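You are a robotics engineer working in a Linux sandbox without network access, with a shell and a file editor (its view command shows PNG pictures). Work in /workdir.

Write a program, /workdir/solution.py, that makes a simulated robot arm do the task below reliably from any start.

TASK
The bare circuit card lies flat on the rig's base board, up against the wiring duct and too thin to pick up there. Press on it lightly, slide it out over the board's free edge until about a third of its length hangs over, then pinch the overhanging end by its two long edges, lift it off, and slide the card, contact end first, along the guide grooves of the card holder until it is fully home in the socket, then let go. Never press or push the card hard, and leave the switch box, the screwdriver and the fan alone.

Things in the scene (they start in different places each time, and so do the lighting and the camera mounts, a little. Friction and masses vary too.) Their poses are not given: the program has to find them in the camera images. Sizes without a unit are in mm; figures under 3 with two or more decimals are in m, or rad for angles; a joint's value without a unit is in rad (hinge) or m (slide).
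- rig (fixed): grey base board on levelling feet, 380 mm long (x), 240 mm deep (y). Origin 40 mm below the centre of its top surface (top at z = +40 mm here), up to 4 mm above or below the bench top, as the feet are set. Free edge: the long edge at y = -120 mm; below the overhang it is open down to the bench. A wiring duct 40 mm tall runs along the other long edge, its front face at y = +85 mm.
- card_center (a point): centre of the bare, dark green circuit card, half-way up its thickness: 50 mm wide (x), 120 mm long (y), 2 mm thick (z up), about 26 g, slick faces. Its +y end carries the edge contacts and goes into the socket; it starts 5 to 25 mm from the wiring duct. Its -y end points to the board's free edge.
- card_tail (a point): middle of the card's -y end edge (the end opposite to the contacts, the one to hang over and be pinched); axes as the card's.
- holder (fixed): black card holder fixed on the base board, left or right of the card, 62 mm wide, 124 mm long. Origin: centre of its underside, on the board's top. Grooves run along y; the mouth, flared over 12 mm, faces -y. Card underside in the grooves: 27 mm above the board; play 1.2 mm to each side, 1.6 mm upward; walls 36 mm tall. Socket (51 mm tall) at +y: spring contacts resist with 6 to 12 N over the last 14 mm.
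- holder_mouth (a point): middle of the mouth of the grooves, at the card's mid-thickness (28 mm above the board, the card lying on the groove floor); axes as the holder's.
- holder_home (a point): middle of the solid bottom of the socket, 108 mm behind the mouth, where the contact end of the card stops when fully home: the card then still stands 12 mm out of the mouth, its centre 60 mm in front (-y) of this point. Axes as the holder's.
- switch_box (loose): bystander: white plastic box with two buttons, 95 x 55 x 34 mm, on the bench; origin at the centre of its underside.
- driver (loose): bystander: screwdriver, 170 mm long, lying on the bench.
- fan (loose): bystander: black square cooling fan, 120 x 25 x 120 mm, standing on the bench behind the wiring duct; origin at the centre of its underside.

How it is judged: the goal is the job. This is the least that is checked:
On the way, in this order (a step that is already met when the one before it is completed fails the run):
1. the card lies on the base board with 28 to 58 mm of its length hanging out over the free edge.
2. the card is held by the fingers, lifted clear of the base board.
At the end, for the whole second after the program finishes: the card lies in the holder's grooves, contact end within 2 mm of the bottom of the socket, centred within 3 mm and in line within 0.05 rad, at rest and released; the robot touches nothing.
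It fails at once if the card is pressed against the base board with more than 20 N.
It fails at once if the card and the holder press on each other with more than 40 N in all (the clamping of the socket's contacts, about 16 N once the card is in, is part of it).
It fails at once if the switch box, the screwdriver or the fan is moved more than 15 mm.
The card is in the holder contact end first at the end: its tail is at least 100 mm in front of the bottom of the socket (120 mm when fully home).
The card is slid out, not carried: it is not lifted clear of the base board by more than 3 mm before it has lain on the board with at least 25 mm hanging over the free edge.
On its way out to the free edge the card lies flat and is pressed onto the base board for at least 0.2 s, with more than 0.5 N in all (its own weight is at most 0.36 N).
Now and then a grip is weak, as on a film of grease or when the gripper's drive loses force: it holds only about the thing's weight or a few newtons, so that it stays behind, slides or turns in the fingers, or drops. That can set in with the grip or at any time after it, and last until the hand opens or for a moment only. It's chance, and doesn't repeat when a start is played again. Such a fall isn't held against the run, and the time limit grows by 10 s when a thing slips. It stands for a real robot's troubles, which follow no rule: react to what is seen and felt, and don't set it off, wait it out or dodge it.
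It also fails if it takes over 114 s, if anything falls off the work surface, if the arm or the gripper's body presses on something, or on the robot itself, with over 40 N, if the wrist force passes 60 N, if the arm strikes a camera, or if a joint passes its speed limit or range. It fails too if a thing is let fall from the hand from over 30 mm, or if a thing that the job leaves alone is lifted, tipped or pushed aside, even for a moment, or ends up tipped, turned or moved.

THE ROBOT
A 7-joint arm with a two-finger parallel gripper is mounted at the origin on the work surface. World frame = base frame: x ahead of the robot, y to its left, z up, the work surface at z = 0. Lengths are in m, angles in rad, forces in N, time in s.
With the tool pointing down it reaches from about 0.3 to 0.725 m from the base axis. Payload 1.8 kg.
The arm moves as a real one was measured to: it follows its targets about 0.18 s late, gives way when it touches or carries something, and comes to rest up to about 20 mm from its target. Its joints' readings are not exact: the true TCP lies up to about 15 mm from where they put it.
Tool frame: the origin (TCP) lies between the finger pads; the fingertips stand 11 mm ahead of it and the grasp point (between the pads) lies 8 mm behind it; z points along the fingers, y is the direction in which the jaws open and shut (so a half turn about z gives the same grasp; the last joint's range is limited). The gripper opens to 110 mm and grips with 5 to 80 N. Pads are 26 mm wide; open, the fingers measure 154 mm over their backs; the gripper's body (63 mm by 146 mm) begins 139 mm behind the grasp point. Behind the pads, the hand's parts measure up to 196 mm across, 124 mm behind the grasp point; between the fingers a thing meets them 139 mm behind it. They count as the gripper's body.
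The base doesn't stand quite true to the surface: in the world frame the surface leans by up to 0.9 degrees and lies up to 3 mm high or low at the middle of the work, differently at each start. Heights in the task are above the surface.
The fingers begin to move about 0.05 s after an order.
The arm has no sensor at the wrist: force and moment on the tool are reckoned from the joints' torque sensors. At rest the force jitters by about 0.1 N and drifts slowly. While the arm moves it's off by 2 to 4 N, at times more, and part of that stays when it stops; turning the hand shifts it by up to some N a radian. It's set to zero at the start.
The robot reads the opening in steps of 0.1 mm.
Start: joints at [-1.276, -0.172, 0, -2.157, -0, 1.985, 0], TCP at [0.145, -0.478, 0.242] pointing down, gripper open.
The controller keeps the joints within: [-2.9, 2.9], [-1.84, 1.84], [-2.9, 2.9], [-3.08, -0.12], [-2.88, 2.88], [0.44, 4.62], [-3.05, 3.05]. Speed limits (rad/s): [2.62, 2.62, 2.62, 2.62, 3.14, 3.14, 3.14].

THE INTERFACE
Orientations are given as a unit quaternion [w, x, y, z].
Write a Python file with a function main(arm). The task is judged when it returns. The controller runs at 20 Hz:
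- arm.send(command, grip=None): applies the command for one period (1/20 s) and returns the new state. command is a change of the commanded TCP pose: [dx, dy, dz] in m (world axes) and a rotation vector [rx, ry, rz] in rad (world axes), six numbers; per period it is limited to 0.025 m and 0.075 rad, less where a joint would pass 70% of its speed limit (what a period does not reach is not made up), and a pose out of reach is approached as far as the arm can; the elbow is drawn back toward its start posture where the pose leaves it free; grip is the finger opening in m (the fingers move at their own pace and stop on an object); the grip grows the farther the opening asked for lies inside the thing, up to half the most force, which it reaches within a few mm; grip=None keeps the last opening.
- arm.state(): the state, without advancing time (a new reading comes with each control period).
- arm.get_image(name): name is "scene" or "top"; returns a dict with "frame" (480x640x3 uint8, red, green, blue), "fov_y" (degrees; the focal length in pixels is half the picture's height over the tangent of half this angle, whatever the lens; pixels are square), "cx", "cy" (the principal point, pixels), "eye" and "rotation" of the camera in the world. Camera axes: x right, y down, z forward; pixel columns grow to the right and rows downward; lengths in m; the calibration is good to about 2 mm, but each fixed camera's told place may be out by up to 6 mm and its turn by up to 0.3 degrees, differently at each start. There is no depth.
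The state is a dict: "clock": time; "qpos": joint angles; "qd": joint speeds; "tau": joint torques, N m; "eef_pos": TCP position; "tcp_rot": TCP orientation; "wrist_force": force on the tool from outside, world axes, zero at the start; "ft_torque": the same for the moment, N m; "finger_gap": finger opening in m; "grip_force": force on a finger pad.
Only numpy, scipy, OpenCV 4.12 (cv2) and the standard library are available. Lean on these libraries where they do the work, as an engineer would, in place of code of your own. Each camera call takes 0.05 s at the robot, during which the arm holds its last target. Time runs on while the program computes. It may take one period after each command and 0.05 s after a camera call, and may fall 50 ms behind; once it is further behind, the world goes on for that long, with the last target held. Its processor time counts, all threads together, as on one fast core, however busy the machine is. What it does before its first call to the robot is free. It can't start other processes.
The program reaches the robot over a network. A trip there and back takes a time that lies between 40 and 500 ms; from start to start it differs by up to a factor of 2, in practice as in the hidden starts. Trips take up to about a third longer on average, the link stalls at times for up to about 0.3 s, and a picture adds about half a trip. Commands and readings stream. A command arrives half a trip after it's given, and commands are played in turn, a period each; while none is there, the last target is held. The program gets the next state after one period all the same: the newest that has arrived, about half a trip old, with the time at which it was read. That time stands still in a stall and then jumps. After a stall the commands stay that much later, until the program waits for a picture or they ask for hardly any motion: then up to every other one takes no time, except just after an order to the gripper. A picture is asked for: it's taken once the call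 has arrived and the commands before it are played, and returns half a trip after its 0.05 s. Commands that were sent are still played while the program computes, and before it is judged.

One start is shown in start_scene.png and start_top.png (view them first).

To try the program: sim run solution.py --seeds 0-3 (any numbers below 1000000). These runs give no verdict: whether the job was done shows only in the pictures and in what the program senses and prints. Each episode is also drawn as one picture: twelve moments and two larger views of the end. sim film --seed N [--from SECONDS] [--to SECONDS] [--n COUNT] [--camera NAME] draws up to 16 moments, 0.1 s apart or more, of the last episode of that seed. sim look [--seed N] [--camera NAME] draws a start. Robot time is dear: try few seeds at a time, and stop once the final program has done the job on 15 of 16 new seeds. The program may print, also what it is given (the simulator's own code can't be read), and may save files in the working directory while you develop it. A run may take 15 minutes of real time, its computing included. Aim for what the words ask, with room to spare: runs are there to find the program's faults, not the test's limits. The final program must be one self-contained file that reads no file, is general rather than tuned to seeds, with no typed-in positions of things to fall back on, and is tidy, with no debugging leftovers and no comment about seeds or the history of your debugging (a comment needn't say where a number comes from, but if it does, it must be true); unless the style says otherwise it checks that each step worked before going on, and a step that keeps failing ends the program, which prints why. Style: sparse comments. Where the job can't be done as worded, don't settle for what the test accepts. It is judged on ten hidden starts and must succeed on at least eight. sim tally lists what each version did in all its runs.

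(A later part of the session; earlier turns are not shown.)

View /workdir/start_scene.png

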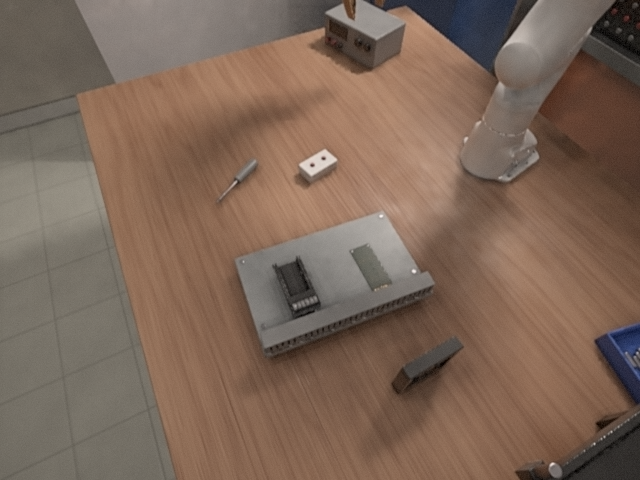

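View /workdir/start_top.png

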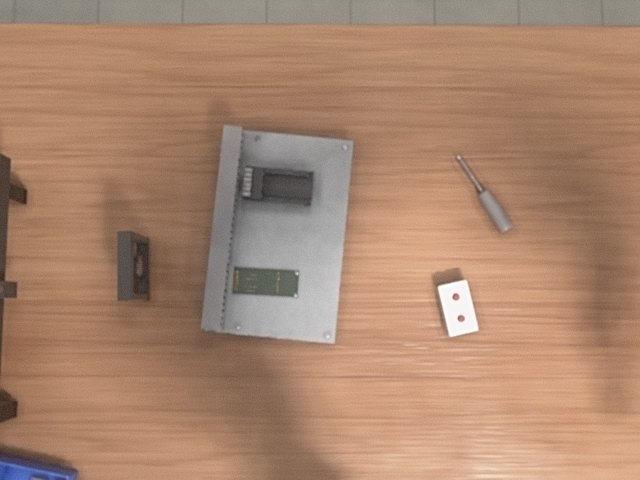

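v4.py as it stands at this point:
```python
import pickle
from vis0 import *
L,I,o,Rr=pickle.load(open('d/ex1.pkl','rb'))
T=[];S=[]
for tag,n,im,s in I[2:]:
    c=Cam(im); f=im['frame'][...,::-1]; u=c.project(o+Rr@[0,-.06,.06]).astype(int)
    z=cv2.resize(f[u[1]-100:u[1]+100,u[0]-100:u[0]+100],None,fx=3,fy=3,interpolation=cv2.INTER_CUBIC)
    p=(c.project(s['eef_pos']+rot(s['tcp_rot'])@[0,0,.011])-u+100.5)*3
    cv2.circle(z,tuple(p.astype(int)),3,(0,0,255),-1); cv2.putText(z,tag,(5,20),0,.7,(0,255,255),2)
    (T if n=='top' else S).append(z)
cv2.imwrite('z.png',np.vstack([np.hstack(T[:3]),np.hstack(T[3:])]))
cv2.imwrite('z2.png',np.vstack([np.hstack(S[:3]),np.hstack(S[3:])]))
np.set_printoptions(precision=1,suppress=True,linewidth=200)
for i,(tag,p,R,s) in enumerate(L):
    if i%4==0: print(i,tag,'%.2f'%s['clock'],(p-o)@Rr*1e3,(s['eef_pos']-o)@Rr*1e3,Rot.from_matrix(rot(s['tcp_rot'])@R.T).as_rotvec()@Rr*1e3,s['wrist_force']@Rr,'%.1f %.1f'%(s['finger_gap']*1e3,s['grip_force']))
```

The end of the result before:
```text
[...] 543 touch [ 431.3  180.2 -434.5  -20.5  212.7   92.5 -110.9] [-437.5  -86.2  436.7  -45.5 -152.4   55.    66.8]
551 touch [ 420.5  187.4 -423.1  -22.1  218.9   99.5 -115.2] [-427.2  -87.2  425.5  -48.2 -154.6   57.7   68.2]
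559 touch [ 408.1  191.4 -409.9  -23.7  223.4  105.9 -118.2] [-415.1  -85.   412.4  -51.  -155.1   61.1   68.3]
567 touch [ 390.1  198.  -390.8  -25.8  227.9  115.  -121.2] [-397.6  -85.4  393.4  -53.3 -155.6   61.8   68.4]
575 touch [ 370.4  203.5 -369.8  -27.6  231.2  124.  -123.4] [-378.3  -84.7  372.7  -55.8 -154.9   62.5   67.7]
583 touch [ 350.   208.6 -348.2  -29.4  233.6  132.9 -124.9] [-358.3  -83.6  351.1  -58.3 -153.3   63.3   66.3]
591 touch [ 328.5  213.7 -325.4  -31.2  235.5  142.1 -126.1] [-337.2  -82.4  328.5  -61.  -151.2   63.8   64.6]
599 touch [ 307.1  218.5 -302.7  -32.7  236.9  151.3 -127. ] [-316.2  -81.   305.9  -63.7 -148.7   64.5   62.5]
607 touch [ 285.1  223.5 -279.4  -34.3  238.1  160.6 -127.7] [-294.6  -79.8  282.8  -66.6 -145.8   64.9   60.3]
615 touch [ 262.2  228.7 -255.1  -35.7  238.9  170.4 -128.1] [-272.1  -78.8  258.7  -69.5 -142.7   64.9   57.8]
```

```bash
cd /workdir; cat vis0.py > probe.py; cat >> probe.py <<'E'
import pickle
def main(arm):
    L=[];I=[]
    def snap(tag):
        for n in('top','scene'): I.append((tag,n,arm.get_image(n),arm.state()))
    snap('start')
    img=I[0][2]['frame'].astype(np.float32); cam=Cam(I[0][2])
    r=coarse(img,cam)
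    Rr=Rz(r[3]); o=np.array([r[1],r[2],.04])
    W=lambda x,y,z:o+Rr@np.array([x,y,z])
    gx,gy=np.meshgrid(np.arange(-180,180,1.),np.arange(-110,85,1.))
    b=sample(cv2.GaussianBlur(img,(0,0),1),cam.project(np.stack([gx,gy,0*gx],-1)/1000@Rr.T+o))
    m=(b[...,1]-(b[...,0]+b[...,2])/2)/b.sum(2)>.04
    cx,cy=np.median(gx[m])/1e3,np.median(gy[m])/1e3; print(cx,cy,m.sum())
    s=arm.state(); C={'p':s['eef_pos'].copy(),'R':rot(s['tcp_rot'])}
    def step(dp,dr=np.zeros(3),g=None,tag=''):
        s=arm.send(np.r_[dp,dr],g); C['p']=C['p']+dp; C['R']=Rot.from_rotvec(dr).as_matrix()@C['R']
        L.append((tag,C['p'].copy(),C['R'].copy(),s)); return s
    def move(p,R,T,g=None,tag='',wait=16):
        n=int(T*20); dp=p-C['p']; dr=Rot.from_matrix(R@C['R'].T).as_rotvec()
        u=np.diff(.5-.5*np.cos(np.linspace(0,np.pi,n+1)))
        for k in u: step(dp*k,dr*k,g,tag)
        for k in range(wait): step(np.zeros(3),tag=tag)
    D=Rr@Rot.from_rotvec([np.radians(35),0,0]).as_matrix()@np.array([[0,-1,0],[-1,0,0],[0,0,-1.]])
    move(W(0,-.05,.10),D,3.5,g=.05,tag='go'); snap('g50')
    move(W(0,-.03,.05),D,1,tag='go'); snap('g50low')
    for ax in range(3):
        e=Rr[:,ax]
        for d in(.02,-.02):
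            for k in range(30): step(e*d/30,tag='ramp%d'%ax)
            for k in range(12): step(0*e,tag='ramp%d'%ax)
    move(W(cx,cy+.01,.04),D,1.5,g=.02,tag='down'); snap('low')
    f0=arm.state()['wrist_force']
    for k in range(140):
        s=step(np.array([0,0,-.0005]),tag='touch')
        if s['wrist_force'][2]-f0[2]>4: break
    for k in range(15): step(np.zeros(3),tag='touch')
    snap('touch')
    for k in range(88):
        s=step(-Rr[:,1]*.00125+[0,0,np.clip((s['wrist_force'][2]-f0[2]-6)*.00005,-.0005,.0005)],tag='drag')
    for k in range(15): step(np.zeros(3),tag='drag')
    snap('dragged')
    move(C['p']+[0,0,.05],D,1,tag='up'); snap('up')
    pickle.dump((L,I,o,Rr),open('d/ex1.pkl','wb'))
E
sim run probe.py --seeds 2; sed -i 's/o+Rr@\[0,-.06,.06\]/s["eef_pos"]/; s/100:u/60:u/g; s/+100/+60/g; s/fx=3,fy=3/fx=5,fy=5/; s/5)\*3/5)*5/' v4.py; python3 v4.py
```

View /workdir/z.png

View /workdir/z2.png

```text
seed 2: ran (38.03 s)
  peaks (forces smoothed over 0.04 s; joint_speed as a share of its limit): {'wrist_N': 6.39, 'joint_speed': 0.17}
  printed:
    0.074 0.008 1333
seed 2 drawn, picture: /workdir/pics/film_8_2.png
1 run
0 go 0.63 [-359.2 -650.2  200.3] [-359.4 -650.4  200.3] [-0.3 -0.1  0.2] [ 0.  -0.   0.1] 110.5 0.0
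4 go 0.83 [-354.9 -642.9  199.1] [-359.4 -650.5  200.3] [-7.5 -1.6  5. ] [ 0.  -0.1  0.1] 110.0 0.0
8 go 1.03 [-344.9 -626.3  196.3] [-359.4 -650.3  200.2] [-23.8  -4.9  16. ] [ 0.  -0.2  0.4] 54.5 0.0
12 go 1.23 [-329.7 -600.8  192. ] [-356.7 -646.7  197.7] [-44.7  -7.5  38.7] [-1.1 -0.5  1.9] 50.1 0.0
16 go 1.43 [-309.6 -567.2  186.4] [-345.5 -633.9  191.9] [-62.8  -6.8  55.7] [ 0.7 -1.3  0.1] 50.0 0.0
20 go 1.63 [-285.3 -526.7  179.7] [-327.1 -608.3  186. ] [-73.8  -9.3  67.2] [-0.5 -2.5 -0.1] 50.0 0.0
24 go 1.83 [-257.7 -480.5  171.9] [-304.8 -573.3  181. ] [-85.  -13.6  76. ] [-0.3 -2.4 -1.9] 50.0 0.0
28 go 2.03 [-227.5 -430.1  163.5] [-279.  -531.   174.8] [-94.7 -17.9  82.7] [ 0.8 -1.  -0.3] 50.0 0.0
32 go 2.23 [-195.8 -377.1  154.7] [-250.1 -483.2  167. ] [-101.7  -21.4   87.3] [-1.5 -0.8  0.2] 50.0 0.0
36 go 2.42 [-163.6 -323.3  145.7] [-220.7 -433.4  159. ] [-109.2  -25.    90.8] [ 0.  -1.6  0.3] 50.0 0.0
40 go 2.62 [-131.9 -270.4  136.8] [-193.  -380.1  153.1] [-115.8  -27.6   92.3] [ 0.1 -1.8 -0.3] 50.0 0.0
44 go 2.83 [-101.7 -220.   128.4] [-164.  -318.3  147.3] [-107.4  -22.3   89.4] [-0.8 -1.  -0.3] 50.0 0.0
48 go 3.03 [ -74.1 -173.8  120.7] [-136.7 -265.3  136.6] [-104.1  -21.2   84.8] [ 0.6 -2.4 -1. ] 50.0 0.0
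52 go 3.23 [ -49.8 -133.2  113.9] [-111.5 -218.   125.8] [-100.1  -19.5   79.6] [ 0.5 -1.7  0. ] 50.0 0.0
56 go 3.43 [-29.7 -99.7 108.3] [ -84.  -171.8  117.7] [-88.4 -17.3  70.4] [ 1.2 -1.7 -0.4] 50.0 0.0
60 go 3.62 [-14.5 -74.2 104. ] [ -61.3 -134.5  111.1] [-76.5 -14.7  62.4] [ 1.1 -2.4  0.9] 50.0 0.0
64 go 3.83 [ -4.5 -57.5 101.3] [ -41.1 -101.1  104.7] [-58.8  -9.9  51.6] [-1.1 -0.7  1. ] 50.0 0.0
68 go 4.02 [ -0.2 -50.3 100.1] [-27.3 -78.6 100.4] [-42.5  -5.5  42.1] [ 0.3 -1.7 -0.2] 50.0 0.0
72 go 4.23 [  0. -50. 100.] [-16.4 -60.5  97.1] [-23.9  -0.8  32.3] [ 0.  -1.3  1.2] 50.0 0.0
76 go 4.42 [  0. -50. 100.] [-12.2 -53.7  95.9] [-16.1   1.5  29.3] [ 1.9 -0.9  1.5] 50.0 0.0
80 go 4.62 [  0. -50. 100.] [-10.7 -54.3  95.7] [-15.7   1.3  25.8] [ 1.8 -0.6  1.9] 50.0 0.0
84 go 4.83 [  0. -50. 100.] [-10.  -55.   95.6] [-16.3   1.3  22.9] [ 2.1 -0.5  1.7] 50.0 0.0
88 go 5.72 [ -0.  -48.9  97.3] [ -9.3 -54.9  95.1] [-17.5   1.9  20.1] [ 2.  -0.5  2. ] 50.0 0.0
92 go 5.91 [ -0.  -44.5  86.3] [ -9.3 -54.9  95. ] [-17.4   1.9  19.9] [ 2.  -0.4  2.1] 50.0 0.0
96 go 6.11 [ -0.  -38.4  71.1] [ -9.5 -53.3  94.1] [-15.6   4.   19.5] [ 1.9 -0.3  2.2] 50.0 0.0
100 go 6.32 [ -0.  -32.9  57.3] [ -7.9 -48.   85.7] [-13.9   7.   15.5] [ 3.1 -2.   1.4] 50.0 0.0
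104 go 6.52 [ -0.  -30.1  50.3] [ -6.  -40.8  70.6] [-13.   13.5   9.2] [-0.  -2.4 -0.1] 50.0 0.0
108 go 6.72 [ -0. -30.  50.] [ -5.2 -34.6  56.4] [-12.4  21.    3.1] [ 0.5 -1.3 -1.3] 50.0 0.0
112 go 6.92 [ -0. -30.  50.] [ -5.3 -31.8  48.9] [-11.8  24.5   2. ] [ 0.9 -1.  -0.6] 50.0 0.0
116 go 7.12 [ -0. -30.  50.] [ -5.2 -32.2  48.1] [-11.9  24.7   1. ] [ 0.6 -1.3  0. ] 50.0 0.0
120 go 7.31 [ -0. -30.  50.] [ -5.  -32.7  47.8] [-12.2  24.3   0.2] [ 0.1 -1.1  0. ] 50.0 0.0
124 ramp0 8.20 [  2. -30.  50.] [ -4.9 -32.7  47.2] [-13.   24.   -0.2] [ 0.1 -0.9 -0. ] 50.0 0.0
128 ramp0 8.41 [  4.7 -30.   50. ] [ -4.9 -32.7  47.2] [-13.1  24.   -0.2] [ 0.1 -0.9  0. ] 50.0 0.0
132 ramp0 8.61 [  7.3 -30.   50. ] [ -5.  -33.1  46.9] [-14.2  24.3  -0.3] [ 0.2 -1.1 -0.2] 50.0 0.0
136 ramp0 8.80 [ 10. -30.  50.] [ -4.8 -33.4  46.7] [-15.5  24.2  -0.3] [ 0.3 -1.3 -0.3] 50.0 0.0
140 ramp0 9.01 [ 12.7 -30.   50. ] [ -3.  -33.7  47.7] [-16.6  20.9  -0.5] [ 0.4 -1.1 -0.5] 50.0 0.0
144 ramp0 9.21 [ 15.3 -30.   50. ] [ -0.2 -33.8  48.6] [-17.   17.4  -0.8] [-0.1 -1.6 -0.8] 50.0 0.0
148 ramp0 9.41 [ 18. -30.  50.] [  2.9 -33.7  48.3] [-16.4  15.4  -1.1] [-0.3 -1.6 -0.6] 50.0 0.0
152 ramp0 9.61 [ 20. -30.  50.] [  6.  -33.6  48. ] [-15.7  13.4  -1.4] [-0.7 -1.9 -0.1] 50.0 0.0
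156 ramp0 9.81 [ 20. -30.  50.] [  9.  -33.5  47.9] [-15.   11.3  -1.7] [-0.9 -1.7  0.1] 50.0 0.0
160 ramp0 10.01 [ 20. -30.  50.] [ 11.4 -33.4  47.8] [-14.4   9.6  -2. ] [-0.7 -2.  -0.5] 50.0 0.0
164 ramp0 10.21 [ 19.3 -30.   50. ] [ 11.8 -33.4  47.5] [-14.6   9.6  -2. ] [-0.7 -2.  -0.7] 50.0 0.0
168 ramp0 10.41 [ 16.7 -30.   50. ] [ 11.8 -33.4  47.4] [-14.9   9.6  -1.9] [-0.7 -2.  -0.6] 50.0 0.0
172 ramp0 10.61 [ 14. -30.  50.] [ 11.8 -33.4  47.4] [-15.1   9.6  -1.8] [-0.7 -2.1 -0.8] 50.0 0.0
176 ramp0 10.79 [ 11.3 -30.   50. ] [ 11.8 -33.4  47.3] [-15.3   9.6  -1.6] [-0.6 -2.1 -0.7] 50.0 0.0
180 ramp0 11.01 [  8.7 -30.   50. ] [ 11.7 -33.3  47.3] [-15.6   9.7  -1.4] [-0.5 -2.3 -0.7] 50.0 0.0
184 ramp0 11.21 [  6. -30.  50.] [ 11.5 -33.2  47.1] [-15.8  10.1  -1.1] [-0.3 -2.4 -0.5] 50.0 0.0
188 ramp0 11.41 [  3.3 -30.   50. ] [  9.8 -33.   45.8] [-15.6  13.5  -1.4] [-0.3 -2.4 -0. ] 50.0 0.0
192 ramp0 11.61 [  0.7 -30.   50. ] [  7.7 -32.6  44.2] [-14.4  17.8  -2.5] [-0.3 -2.3 -0.5] 50.0 0.0
196 ramp0 11.81 [ -0. -30.  50.] [  5.7 -32.1  42.9] [-12.7  20.6  -2.1] [ 0.8 -2.6 -0. ] 50.0 0.0
200 ramp0 12.01 [ -0. -30.  50.] [  3.3 -32.   42.4] [-11.8  21.9  -1.6] [ 0.8 -2.5  0.1] 50.0 0.0
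204 ramp0 12.21 [ -0. -30.  50.] [  2.3 -32.1  42.8] [-12.3  21.7  -1.6] [ 1.1 -2.4 -0.4] 50.0 0.0
208 ramp1 12.40 [ -0. -28.  50.] [  2.3 -32.2  43. ] [-12.6  21.4  -1.9] [ 1.2 -2.4 -0.3] 50.0 0.0
212 ramp1 12.61 [ -0.  -25.3  50. ] [  2.2 -32.1  42.9] [-12.6  21.4  -2. ] [ 1.2 -2.7 -0.5] 50.0 0.0
216 ramp1 12.81 [ -0.  -22.7  50. ] [  1.9 -30.1  43.1] [-11.4  21.5  -0.4] [ 0.7 -3.  -0.1] 50.0 0.0
220 ramp1 13.00 [ -0. -20.  50.] [  1.4 -27.   43.3] [-9.8 21.7  2.8] [ 0.5 -3.  -0.2] 50.0 0.0
224 ramp1 13.19 [ -0.  -17.3  50. ] [  0.8 -24.1  43.5] [-8.3 21.8  5.7] [ 0.2 -3.3 -0.3] 50.0 0.0
228 ramp1 13.41 [ -0.  -14.7  50. ] [  0.3 -21.1  43.8] [-6.7 21.9  8.6] [ 0.2 -3.4 -0.1] 50.0 0.0
232 ramp1 13.61 [ -0. -12.  50.] [ -0.1 -18.3  44. ] [-5.4 21.6 11.1] [-0.2 -3.1 -0.3] 50.0 0.0
236 ramp1 13.80 [ -0. -10.  50.] [ -0.1 -15.8  44.1] [-5.  20.2 12.9] [ 0.6 -2.8 -0.8] 50.0 0.0
240 ramp1 14.01 [ -0. -10.  50.] [ -0.1 -13.1  44.2] [-4.7 18.6 14.8] [ 0.5 -2.8 -1.3] 50.0 0.0
244 ramp1 14.21 [ -0. -10.  50.] [ -0.2 -11.1  44.1] [-4.7 17.6 16.3] [ 1.  -2.3 -1.1] 50.0 0.0
248 ramp1 14.41 [ -0.  -10.7  50. ] [ -0.2 -11.2  44.1] [-4.9 17.6 16. ] [ 1.2 -2.2 -1. ] 50.0 0.0
252 ramp1 14.61 [ -0.  -13.3  50. ] [ -0.  -11.6  44. ] [-5.2 17.7 15.2] [ 1.1 -2.  -1. ] 50.0 0.0
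256 ramp1 14.81 [ -0. -16.  50.] [  0.1 -12.3  43.8] [-5.6 17.8 14.1] [ 0.8 -1.7 -1.3] 50.0 0.0
260 ramp1 15.00 [ -0.  -18.7  50. ] [  0.8 -14.7  43.5] [-6.7 18.  10.2] [ 0.6 -1.1 -1. ] 50.0 0.0
264 ramp1 15.21 [ -0.  -21.3  50. ] [  1.5 -17.4  43.2] [-8.  18.2  5.9] [-0.3 -0.8 -0.9] 50.0 0.0
268 ramp1 15.41 [ -0. -24.  50.] [  2.2 -19.8  43. ] [-9.1 18.2  2.1] [ 0.5 -0.4 -0.5] 50.0 0.0
272 ramp1 15.61 [ -0.  -26.7  50. ] [  2.8 -22.2  42.9] [-10.1  18.1  -1.7] [-0.2  0.   0.1] 50.0 0.0
276 ramp1 15.81 [ -0.  -29.3  50. ] [  3.5 -24.6  42.7] [-11.3  17.9  -5.2] [-0.4  0.  -0.4] 50.0 0.0
280 ramp1 16.01 [ -0. -30.  50.] [  4.1 -27.   42.5] [-12.3  16.5  -6.9] [-0.7  0.1  0.7] 50.0 0.0
284 ramp1 16.21 [ -0. -30.  50.] [  4.7 -29.4  42.2] [-13.4  15.   -8.2] [-0.3  0.1  0.7] 50.0 0.0
288 ramp1 16.41 [ -0. -30.  50.] [  4.8 -30.1  42.1] [-13.7  14.6  -8.6] [-0.1  0.1  0.4] 50.0 0.0
292 ramp2 16.60 [ -0. -30.  52.] [  4.8 -30.2  42.2] [-13.7  14.6  -8.6] [-0.1  0.1  0.4] 50.0 0.0
296 ramp2 16.79 [ -0.  -30.   54.7] [  4.8 -30.2  42.2] [-13.7  14.5  -8.6] [-0.   0.   0.3] 50.0 0.0
300 ramp2 17.01 [ -0.  -30.   57.3] [  5.5 -30.2  43.6] [-14.1  11.9  -8.6] [ 0.1 -0.3 -0.3] 50.0 0.0
304 ramp2 17.21 [ -0. -30.  60.] [  6.2 -30.3  45.5] [-14.5   8.6  -8.6] [-0.4 -0.4 -0.8] 50.0 0.0
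308 ramp2 17.40 [ -0.  -30.   62.7] [  6.5 -30.2  47.2] [-14.3   6.5  -8. ] [-0.4 -0.6 -0.9] 50.0 0.0
312 ramp2 17.61 [ -0.  -30.   65.3] [  6.6 -30.   50. ] [-13.    4.6  -6.5] [ 0.  -0.9 -1.3] 50.0 0.0
316 ramp2 17.81 [ -0. -30.  68.] [  6.6 -29.9  52.9] [-11.7   2.8  -5.2] [-0.3 -0.7 -1.2] 50.0 0.0
320 ramp2 18.00 [ -0. -30.  70.] [  6.6 -29.8  55.5] [-10.5   1.1  -3.9] [-0.  -0.9 -1.3] 50.0 0.0
324 ramp2 18.21 [ -0. -30.  70.] [  6.5 -29.8  58.3] [-9.2 -0.5 -2.5] [ 0.2 -0.6 -0.4] 50.0 0.0
328 ramp2 18.41 [ -0. -30.  70.] [  6.5 -29.7  61. ] [-7.9 -2.1 -1.2] [-0.1 -0.1 -0.1] 50.0 0.0
332 ramp2 18.61 [ -0.  -30.   69.3] [  6.6 -29.8  62.4] [-7.4 -3.2 -0.9] [-0.3 -0.1 -0.3] 50.0 0.0
336 ramp2 18.81 [ -0.  -30.   66.7] [  6.6 -29.9  62.5] [-7.4 -3.  -1.1] [-0.2 -0.1 -0.2] 50.0 0.0
340 ramp2 18.97 [ -0. -30.  64.] [  6.5 -30.   62.3] [-7.4 -2.8 -1.2] [-0.2  0.2 -0.2] 50.0 0.0
344 ramp2 19.21 [ -0.  -30.   61.3] [  4.8 -30.2  61. ] [-7.5  0.4 -1.3] [-0.4  0.4 -0.1] 50.0 0.0
348 ramp2 19.41 [ -0.  -30.   58.7] [  3.9 -30.2  60.3] [-7.6  2.3 -1.3] [-0.   0.2 -0.1] 50.0 0.0
352 ramp2 19.61 [ -0. -30.  56.] [  2.7 -30.3  59.4] [-7.6  4.5 -1.3] [-0.4  0.3  0.1] 50.0 0.0
356 ramp2 19.81 [ -0.  -30.   53.3] [  1.1 -30.3  58.1] [-7.7  7.6 -1.3] [-0.1  0.2 -0.1] 50.0 0.0
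360 ramp2 20.01 [ -0.  -30.   50.7] [ -0.5 -30.3  56.9] [-7.8 10.6 -1.2] [ 0.1  0.2 -0.8] 50.0 0.0
364 ramp2 20.19 [ -0. -30.  50.] [ -1.8 -30.3  55.6] [-7.7 13.6 -1.1] [-0.4 -0.1 -1. ] 50.0 0.0
368 ramp2 20.41 [ -0. -30.  50.] [ -3.  -30.2  53.1] [-7.2 18.2 -1.1] [-0.4 -0.4 -1.3] 50.0 0.0
372 ramp2 20.60 [ -0. -30.  50.] [ -3.6 -30.3  50.9] [-7.2 21.5 -1.7] [-0.2 -0.5 -1.4] 50.0 0.0
376 down 20.80 [  1.8 -28.8  49.8] [ -3.7 -30.3  50.4] [-7.3 22.1 -1.9] [-0.2 -0.6 -1.3] 50.0 0.0
380 down 21.01 [  9.5 -23.8  48.7] [ -3.7 -30.3  50.4] [-7.3 22.1 -2. ] [-0.2 -0.5 -1.2] 29.3 0.0
384 down 21.20 [ 22.  -15.8  47. ] [ -3.4 -30.5  50.1] [-7.9 21.5 -2.5] [-0.5 -0.6 -1.2] 20.2 0.0
388 down 21.40 [37. -6. 45.] [ -1.  -28.5  48.5] [-10.   18.1  -0.5] [-0.8 -0.9 -1.9] 20.0 0.0
392 down 21.61 [52.   3.8 43. ] [ 10.  -20.3  47.3] [-7.7  7.3 10.1] [-0.6 -1.6 -1.1] 20.0 0.0
396 down 21.81 [64.5 11.8 41.3] [25.3 -9.4 45.5] [-1.3 -0.  15. ] [ 0.  -1.7 -0.5] 20.0 0.0
400 down 22.00 [72.2 16.8 40.2] [40.3  1.4 43.7] [ 4.9 -1.2 13.1] [ 1.  -3.4 -1. ] 20.0 0.0
404 down 22.21 [74. 18. 40.] [53.7 10.  41.3] [ 5.4 -1.1 13.1] [ 0.4 -1.1 -0.2] 20.0 0.0
408 down 22.41 [74. 18. 40.] [62.3 14.8 39.5] [ 5.6 -1.4 12.8] [ 0.8 -2.2 -0.4] 20.0 0.0
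412 down 22.61 [74. 18. 40.] [65.4 16.  38.6] [ 5.6 -1.6 12.9] [ 0.  -3.1 -1.1] 20.0 0.0
416 down 22.81 [74. 18. 40.] [65.6 16.3 38.6] [ 4.7 -1.5 13.4] [-0.  -3.  -0.7] 20.0 0.0
420 touch 23.70 [74.  18.  39.5] [64.9 17.6 38.6] [ 2.8 -0.2 15.6] [-0.3 -2.9 -0.2] 20.0 0.0
424 touch 23.90 [74.  18.  37.5] [64.9 17.6 38.6] [ 2.8 -0.2 15.6] [-0.3 -3.  -0.1] 20.0 0.0
428 touch 24.09 [74.  18.  35.5] [65.1 17.6 38.2] [ 2.4 -0.5 15.5] [-0.3 -2.8  0.2] 20.0 0.0
432 touch 24.30 [74.  18.  33.5] [65.2 17.7 36.4] [ 1.8 -0.1 14.8] [ 0.1 -2.8  0.3] 20.0 0.0
436 touch 24.49 [74.  18.  31.5] [65.2 17.6 34.2] [ 1.5  0.9 13.8] [ 0.3 -2.7  0.3] 20.0 0.0
440 touch 24.70 [74.  18.  29.5] [65.2 17.6 32.1] [ 1.3  1.8 12.8] [ 0.5 -3.   0.4] 20.0 0.0
444 touch 24.89 [74.  18.  27.5] [65.2 17.6 30.3] [ 1.   2.4 11.9] [ 0.6 -3.3  0.9] 20.0 0.0
448 touch 25.10 [74.  18.  25.5] [65.3 17.6 28.3] [ 0.7  3.2 10.9] [ 0.6 -2.9  0.6] 20.0 0.0
452 touch 25.29 [74.  18.  23.5] [65.3 17.6 26.4] [0.5 3.9 9.9] [ 0.6 -2.7 -0.3] 20.0 0.0
456 touch 25.49 [74.  18.  21.5] [65.3 17.6 24.5] [0.2 4.7 8.9] [-0.  -2.8  0.1] 20.0 0.0
460 touch 25.70 [74.  18.  19.5] [65.3 17.6 22.4] [-0.1  5.6  7.9] [ 0.1 -3.   0.2] 20.0 0.0
464 touch 25.90 [74.  18.  17.5] [65.3 17.7 20.5] [-0.4  6.4  6.8] [ 0.6 -2.9  0.3] 20.0 0.1
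468 touch 26.10 [74.  18.  15.5] [65.5 17.8 19.7] [0.3 6.6 5.9] [ 0.7 -3.   1.5] 20.0 0.6
472 touch 26.30 [74.  18.  13.5] [65.5 17.8 19.3] [1.2 7.  5.2] [ 0.3 -3.3  2.1] 20.0 1.0
476 touch 26.50 [74.  18.  11.5] [65.5 17.8 19.1] [2.2 7.4 4.5] [-0.  -3.6  2.7] 20.0 1.3
480 touch 26.69 [74.  18.   9.5] [65.5 17.8 18.8] [3.1 7.8 3.9] [-0.3 -4.3  3.7] 20.0 1.8
484 touch 26.89 [74.  18.   8.5] [65.6 17.8 18.6] [4.1 8.2 3.3] [-0.7 -4.6  4.8] 20.0 2.3
488 touch 27.10 [74.  18.   8.5] [65.6 17.8 18.4] [5.1 8.6 2.7] [-0.9 -4.8  5.7] 20.0 2.8
492 touch 27.30 [74.  18.   8.5] [65.6 17.8 18.4] [6.  8.8 2.3] [-1.  -4.9  5.6] 20.0 2.7
496 touch 27.50 [74.  18.   8.5] [65.6 17.8 18.4] [6.3 8.8 2.3] [-1.1 -5.   5.5] 20.0 2.7
500 drag 28.36 [74.  14.3  8.4] [65.6 17.8 18.4] [6.5 8.5 3. ] [-1.1 -5.   5.6] 20.0 2.7
504 drag 28.59 [74.   9.3  8.4] [65.6 17.7 18.4] [6.6 8.5 2.9] [-1.1 -4.5  5.5] 20.0 2.7
508 drag 28.79 [74.   4.3  8.3] [65.8 17.3 18.4] [7.4 8.8 1.8] [-1.2 -3.1  5.8] 20.0 2.7
512 drag 28.99 [74.  -0.7  8.3] [66.1 16.4 18.4] [ 8.9  9.3 -0.3] [-0.4 -1.4  5.4] 20.0 2.6
516 drag 29.19 [74.  -5.7  8.1] [67.4 12.5 18.4] [ 9.1  9.3 -6.5] [ 0.  -2.1  5.1] 20.0 2.4
520 drag 29.39 [ 74.  -10.7   7.9] [69.   7.3 18.3] [  8.7   9.2 -14.4] [-0.9 -1.2  4.9] 20.0 2.5
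524 drag 29.58 [ 74.  -15.7   7.9] [70.2  2.9 18.2] [  7.9   8.4 -19.4] [-1.4 -0.8  5.6] 20.0 2.7
528 drag 29.78 [ 74.  -20.7   7.9] [71.5 -1.6 18.1] [  7.2   5.8 -21.9] [-1.7 -0.7  5.9] 20.0 2.8
532 drag 29.98 [ 74.  -25.7   7.9] [72.4 -6.2 18. ] [  6.9   3.4 -23.6] [-1.8 -1.1  5.9] 20.0 2.9
536 drag 30.18 [ 74.  -30.7   7.8] [ 73.  -11.2  18. ] [  6.7   2.1 -24.2] [-1.2 -0.1  5.3] 20.0 2.8
540 drag 30.39 [ 74.  -35.7   7.8] [ 73.3 -16.5  17.9] [  6.7   1.4 -24.7] [-1.1  0.1  5.7] 20.0 2.7
544 drag 30.58 [ 74.  -40.7   7.7] [ 73.4 -21.2  17.8] [  6.7   0.9 -24.8] [-0.7 -0.2  5.2] 20.0 2.7
548 drag 30.79 [ 74.  -45.7   7.6] [ 73.5 -26.3  17.8] [  6.7   0.6 -24.9] [-0.7  0.3  4.8] 20.0 2.6
552 drag 30.98 [ 74.  -50.7   7.4] [ 73.5 -31.   17.7] [  6.7   0.3 -24.9] [-0.5 -0.6  5. ] 20.0 2.6
556 drag 31.19 [ 74.  -55.7   7.2] [ 73.5 -36.1  17.7] [  6.7   0.1 -25. ] [-0.5 -0.3  4.6] 20.0 2.6
560 drag 31.39 [ 74.  -60.7   6.9] [ 73.4 -41.   17.6] [  6.7  -0.1 -25. ] [0.2 0.4 4.3] 20.0 2.5
564 drag 31.59 [ 74.  -65.7   6.6] [ 73.3 -45.8  17.5] [  6.9  -0.2 -24.9] [0.3 0.8 3.8] 20.0 2.6
568 drag 31.78 [ 74.  -70.7   6.3] [ 73.3 -50.2  17.4] [  7.5  -0.2 -24.9] [0.2 1.3 4.5] 20.0 2.6
572 drag 31.99 [ 74.  -75.7   6. ] [ 73.4 -55.1  17.3] [  8.1  -0.2 -24.7] [-0.3  1.6  4.1] 20.0 2.6
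576 drag 32.19 [ 74.  -80.7   5.6] [ 73.4 -59.7  17.2] [  8.8  -0.2 -24.7] [-0.4  1.7  4. ] 20.0 2.7
580 drag 32.39 [ 74.  -85.7   5.3] [ 73.5 -64.4  17.1] [  9.4  -0.3 -24.6] [-0.3  1.5  3.9] 20.0 2.7
584 drag 32.58 [ 74.  -90.7   5. ] [ 73.5 -68.9  17. ] [  9.8  -0.4 -24.6] [-1.5  0.8  4.7] 20.0 2.8
588 drag 32.78 [ 74.  -92.    4.9] [ 73.6 -73.7  16.9] [ 10.3  -0.4 -24.6] [-1.1  0.9  5. ] 20.0 2.8
592 drag 32.99 [ 74.  -92.    4.9] [ 73.7 -78.3  16.9] [ 10.7  -0.5 -24.5] [-1.2  1.1  5.3] 20.0 2.9
596 drag 33.19 [ 74.  -92.    4.9] [ 73.8 -81.2  16.8] [ 11.1  -0.3 -25. ] [-1.4  0.9  5.4] 20.0 2.9
600 drag 33.38 [ 74.  -92.    4.9] [ 73.8 -81.3  16.8] [ 10.9  -0.4 -24.7] [-1.4  1.1  5.4] 20.0 2.9
604 up 34.34 [ 74.  -92.    9.7] [ 73.8 -81.5  16.8] [ 10.1  -0.6 -23.9] [-1.3  1.   5.6] 20.0 2.9
608 up 34.47 [ 74.  -92.   22.2] [ 73.8 -81.5  16.8] [ 10.1  -0.6 -23.8] [-1.2  1.   5.5] 20.0 2.9
612 up 34.74 [ 74.  -92.   37.6] [ 73.9 -82.8  17.2] [  6.7  -1.7 -19.2] [-1.6  0.3  3. ] 20.0 1.9
616 up 34.94 [ 74.  -92.   50.1] [ 74.2 -85.3  18.2] [  3.2  -2.6 -14.4] [-1.6 -1.2 -0.1] 20.0 0.5
620 up 35.13 [ 74.  -92.   54.9] [ 75.2 -88.6  22.9] [ 0.3 -5.8 -6.8] [-1.6 -1.7 -2.2] 20.0 0.0
624 up 35.33 [ 74.  -92.   54.9] [ 76.3 -89.3  36.4] [  2.9 -13.3   1.9] [ 0.7 -1.6 -1.5] 20.0 0.0
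628 up 35.54 [ 74.  -92.   54.9] [ 76.7 -89.   47.6] [  2.7 -18.1   4.9] [-0.  -1.9 -1.4] 20.0 0.0
632 up 35.74 [ 74.  -92.   54.9] [ 76.6 -89.   49. ] [  2.4 -18.6   5.2] [ 0.5 -2.  -1.7] 20.0 0.0
636 up 35.93 [ 74.  -92.   54.9] [ 76.6 -89.2  48.9] [  2.3 -18.4   5.2] [ 0.8 -2.  -1.8] 20.0 0.0
```

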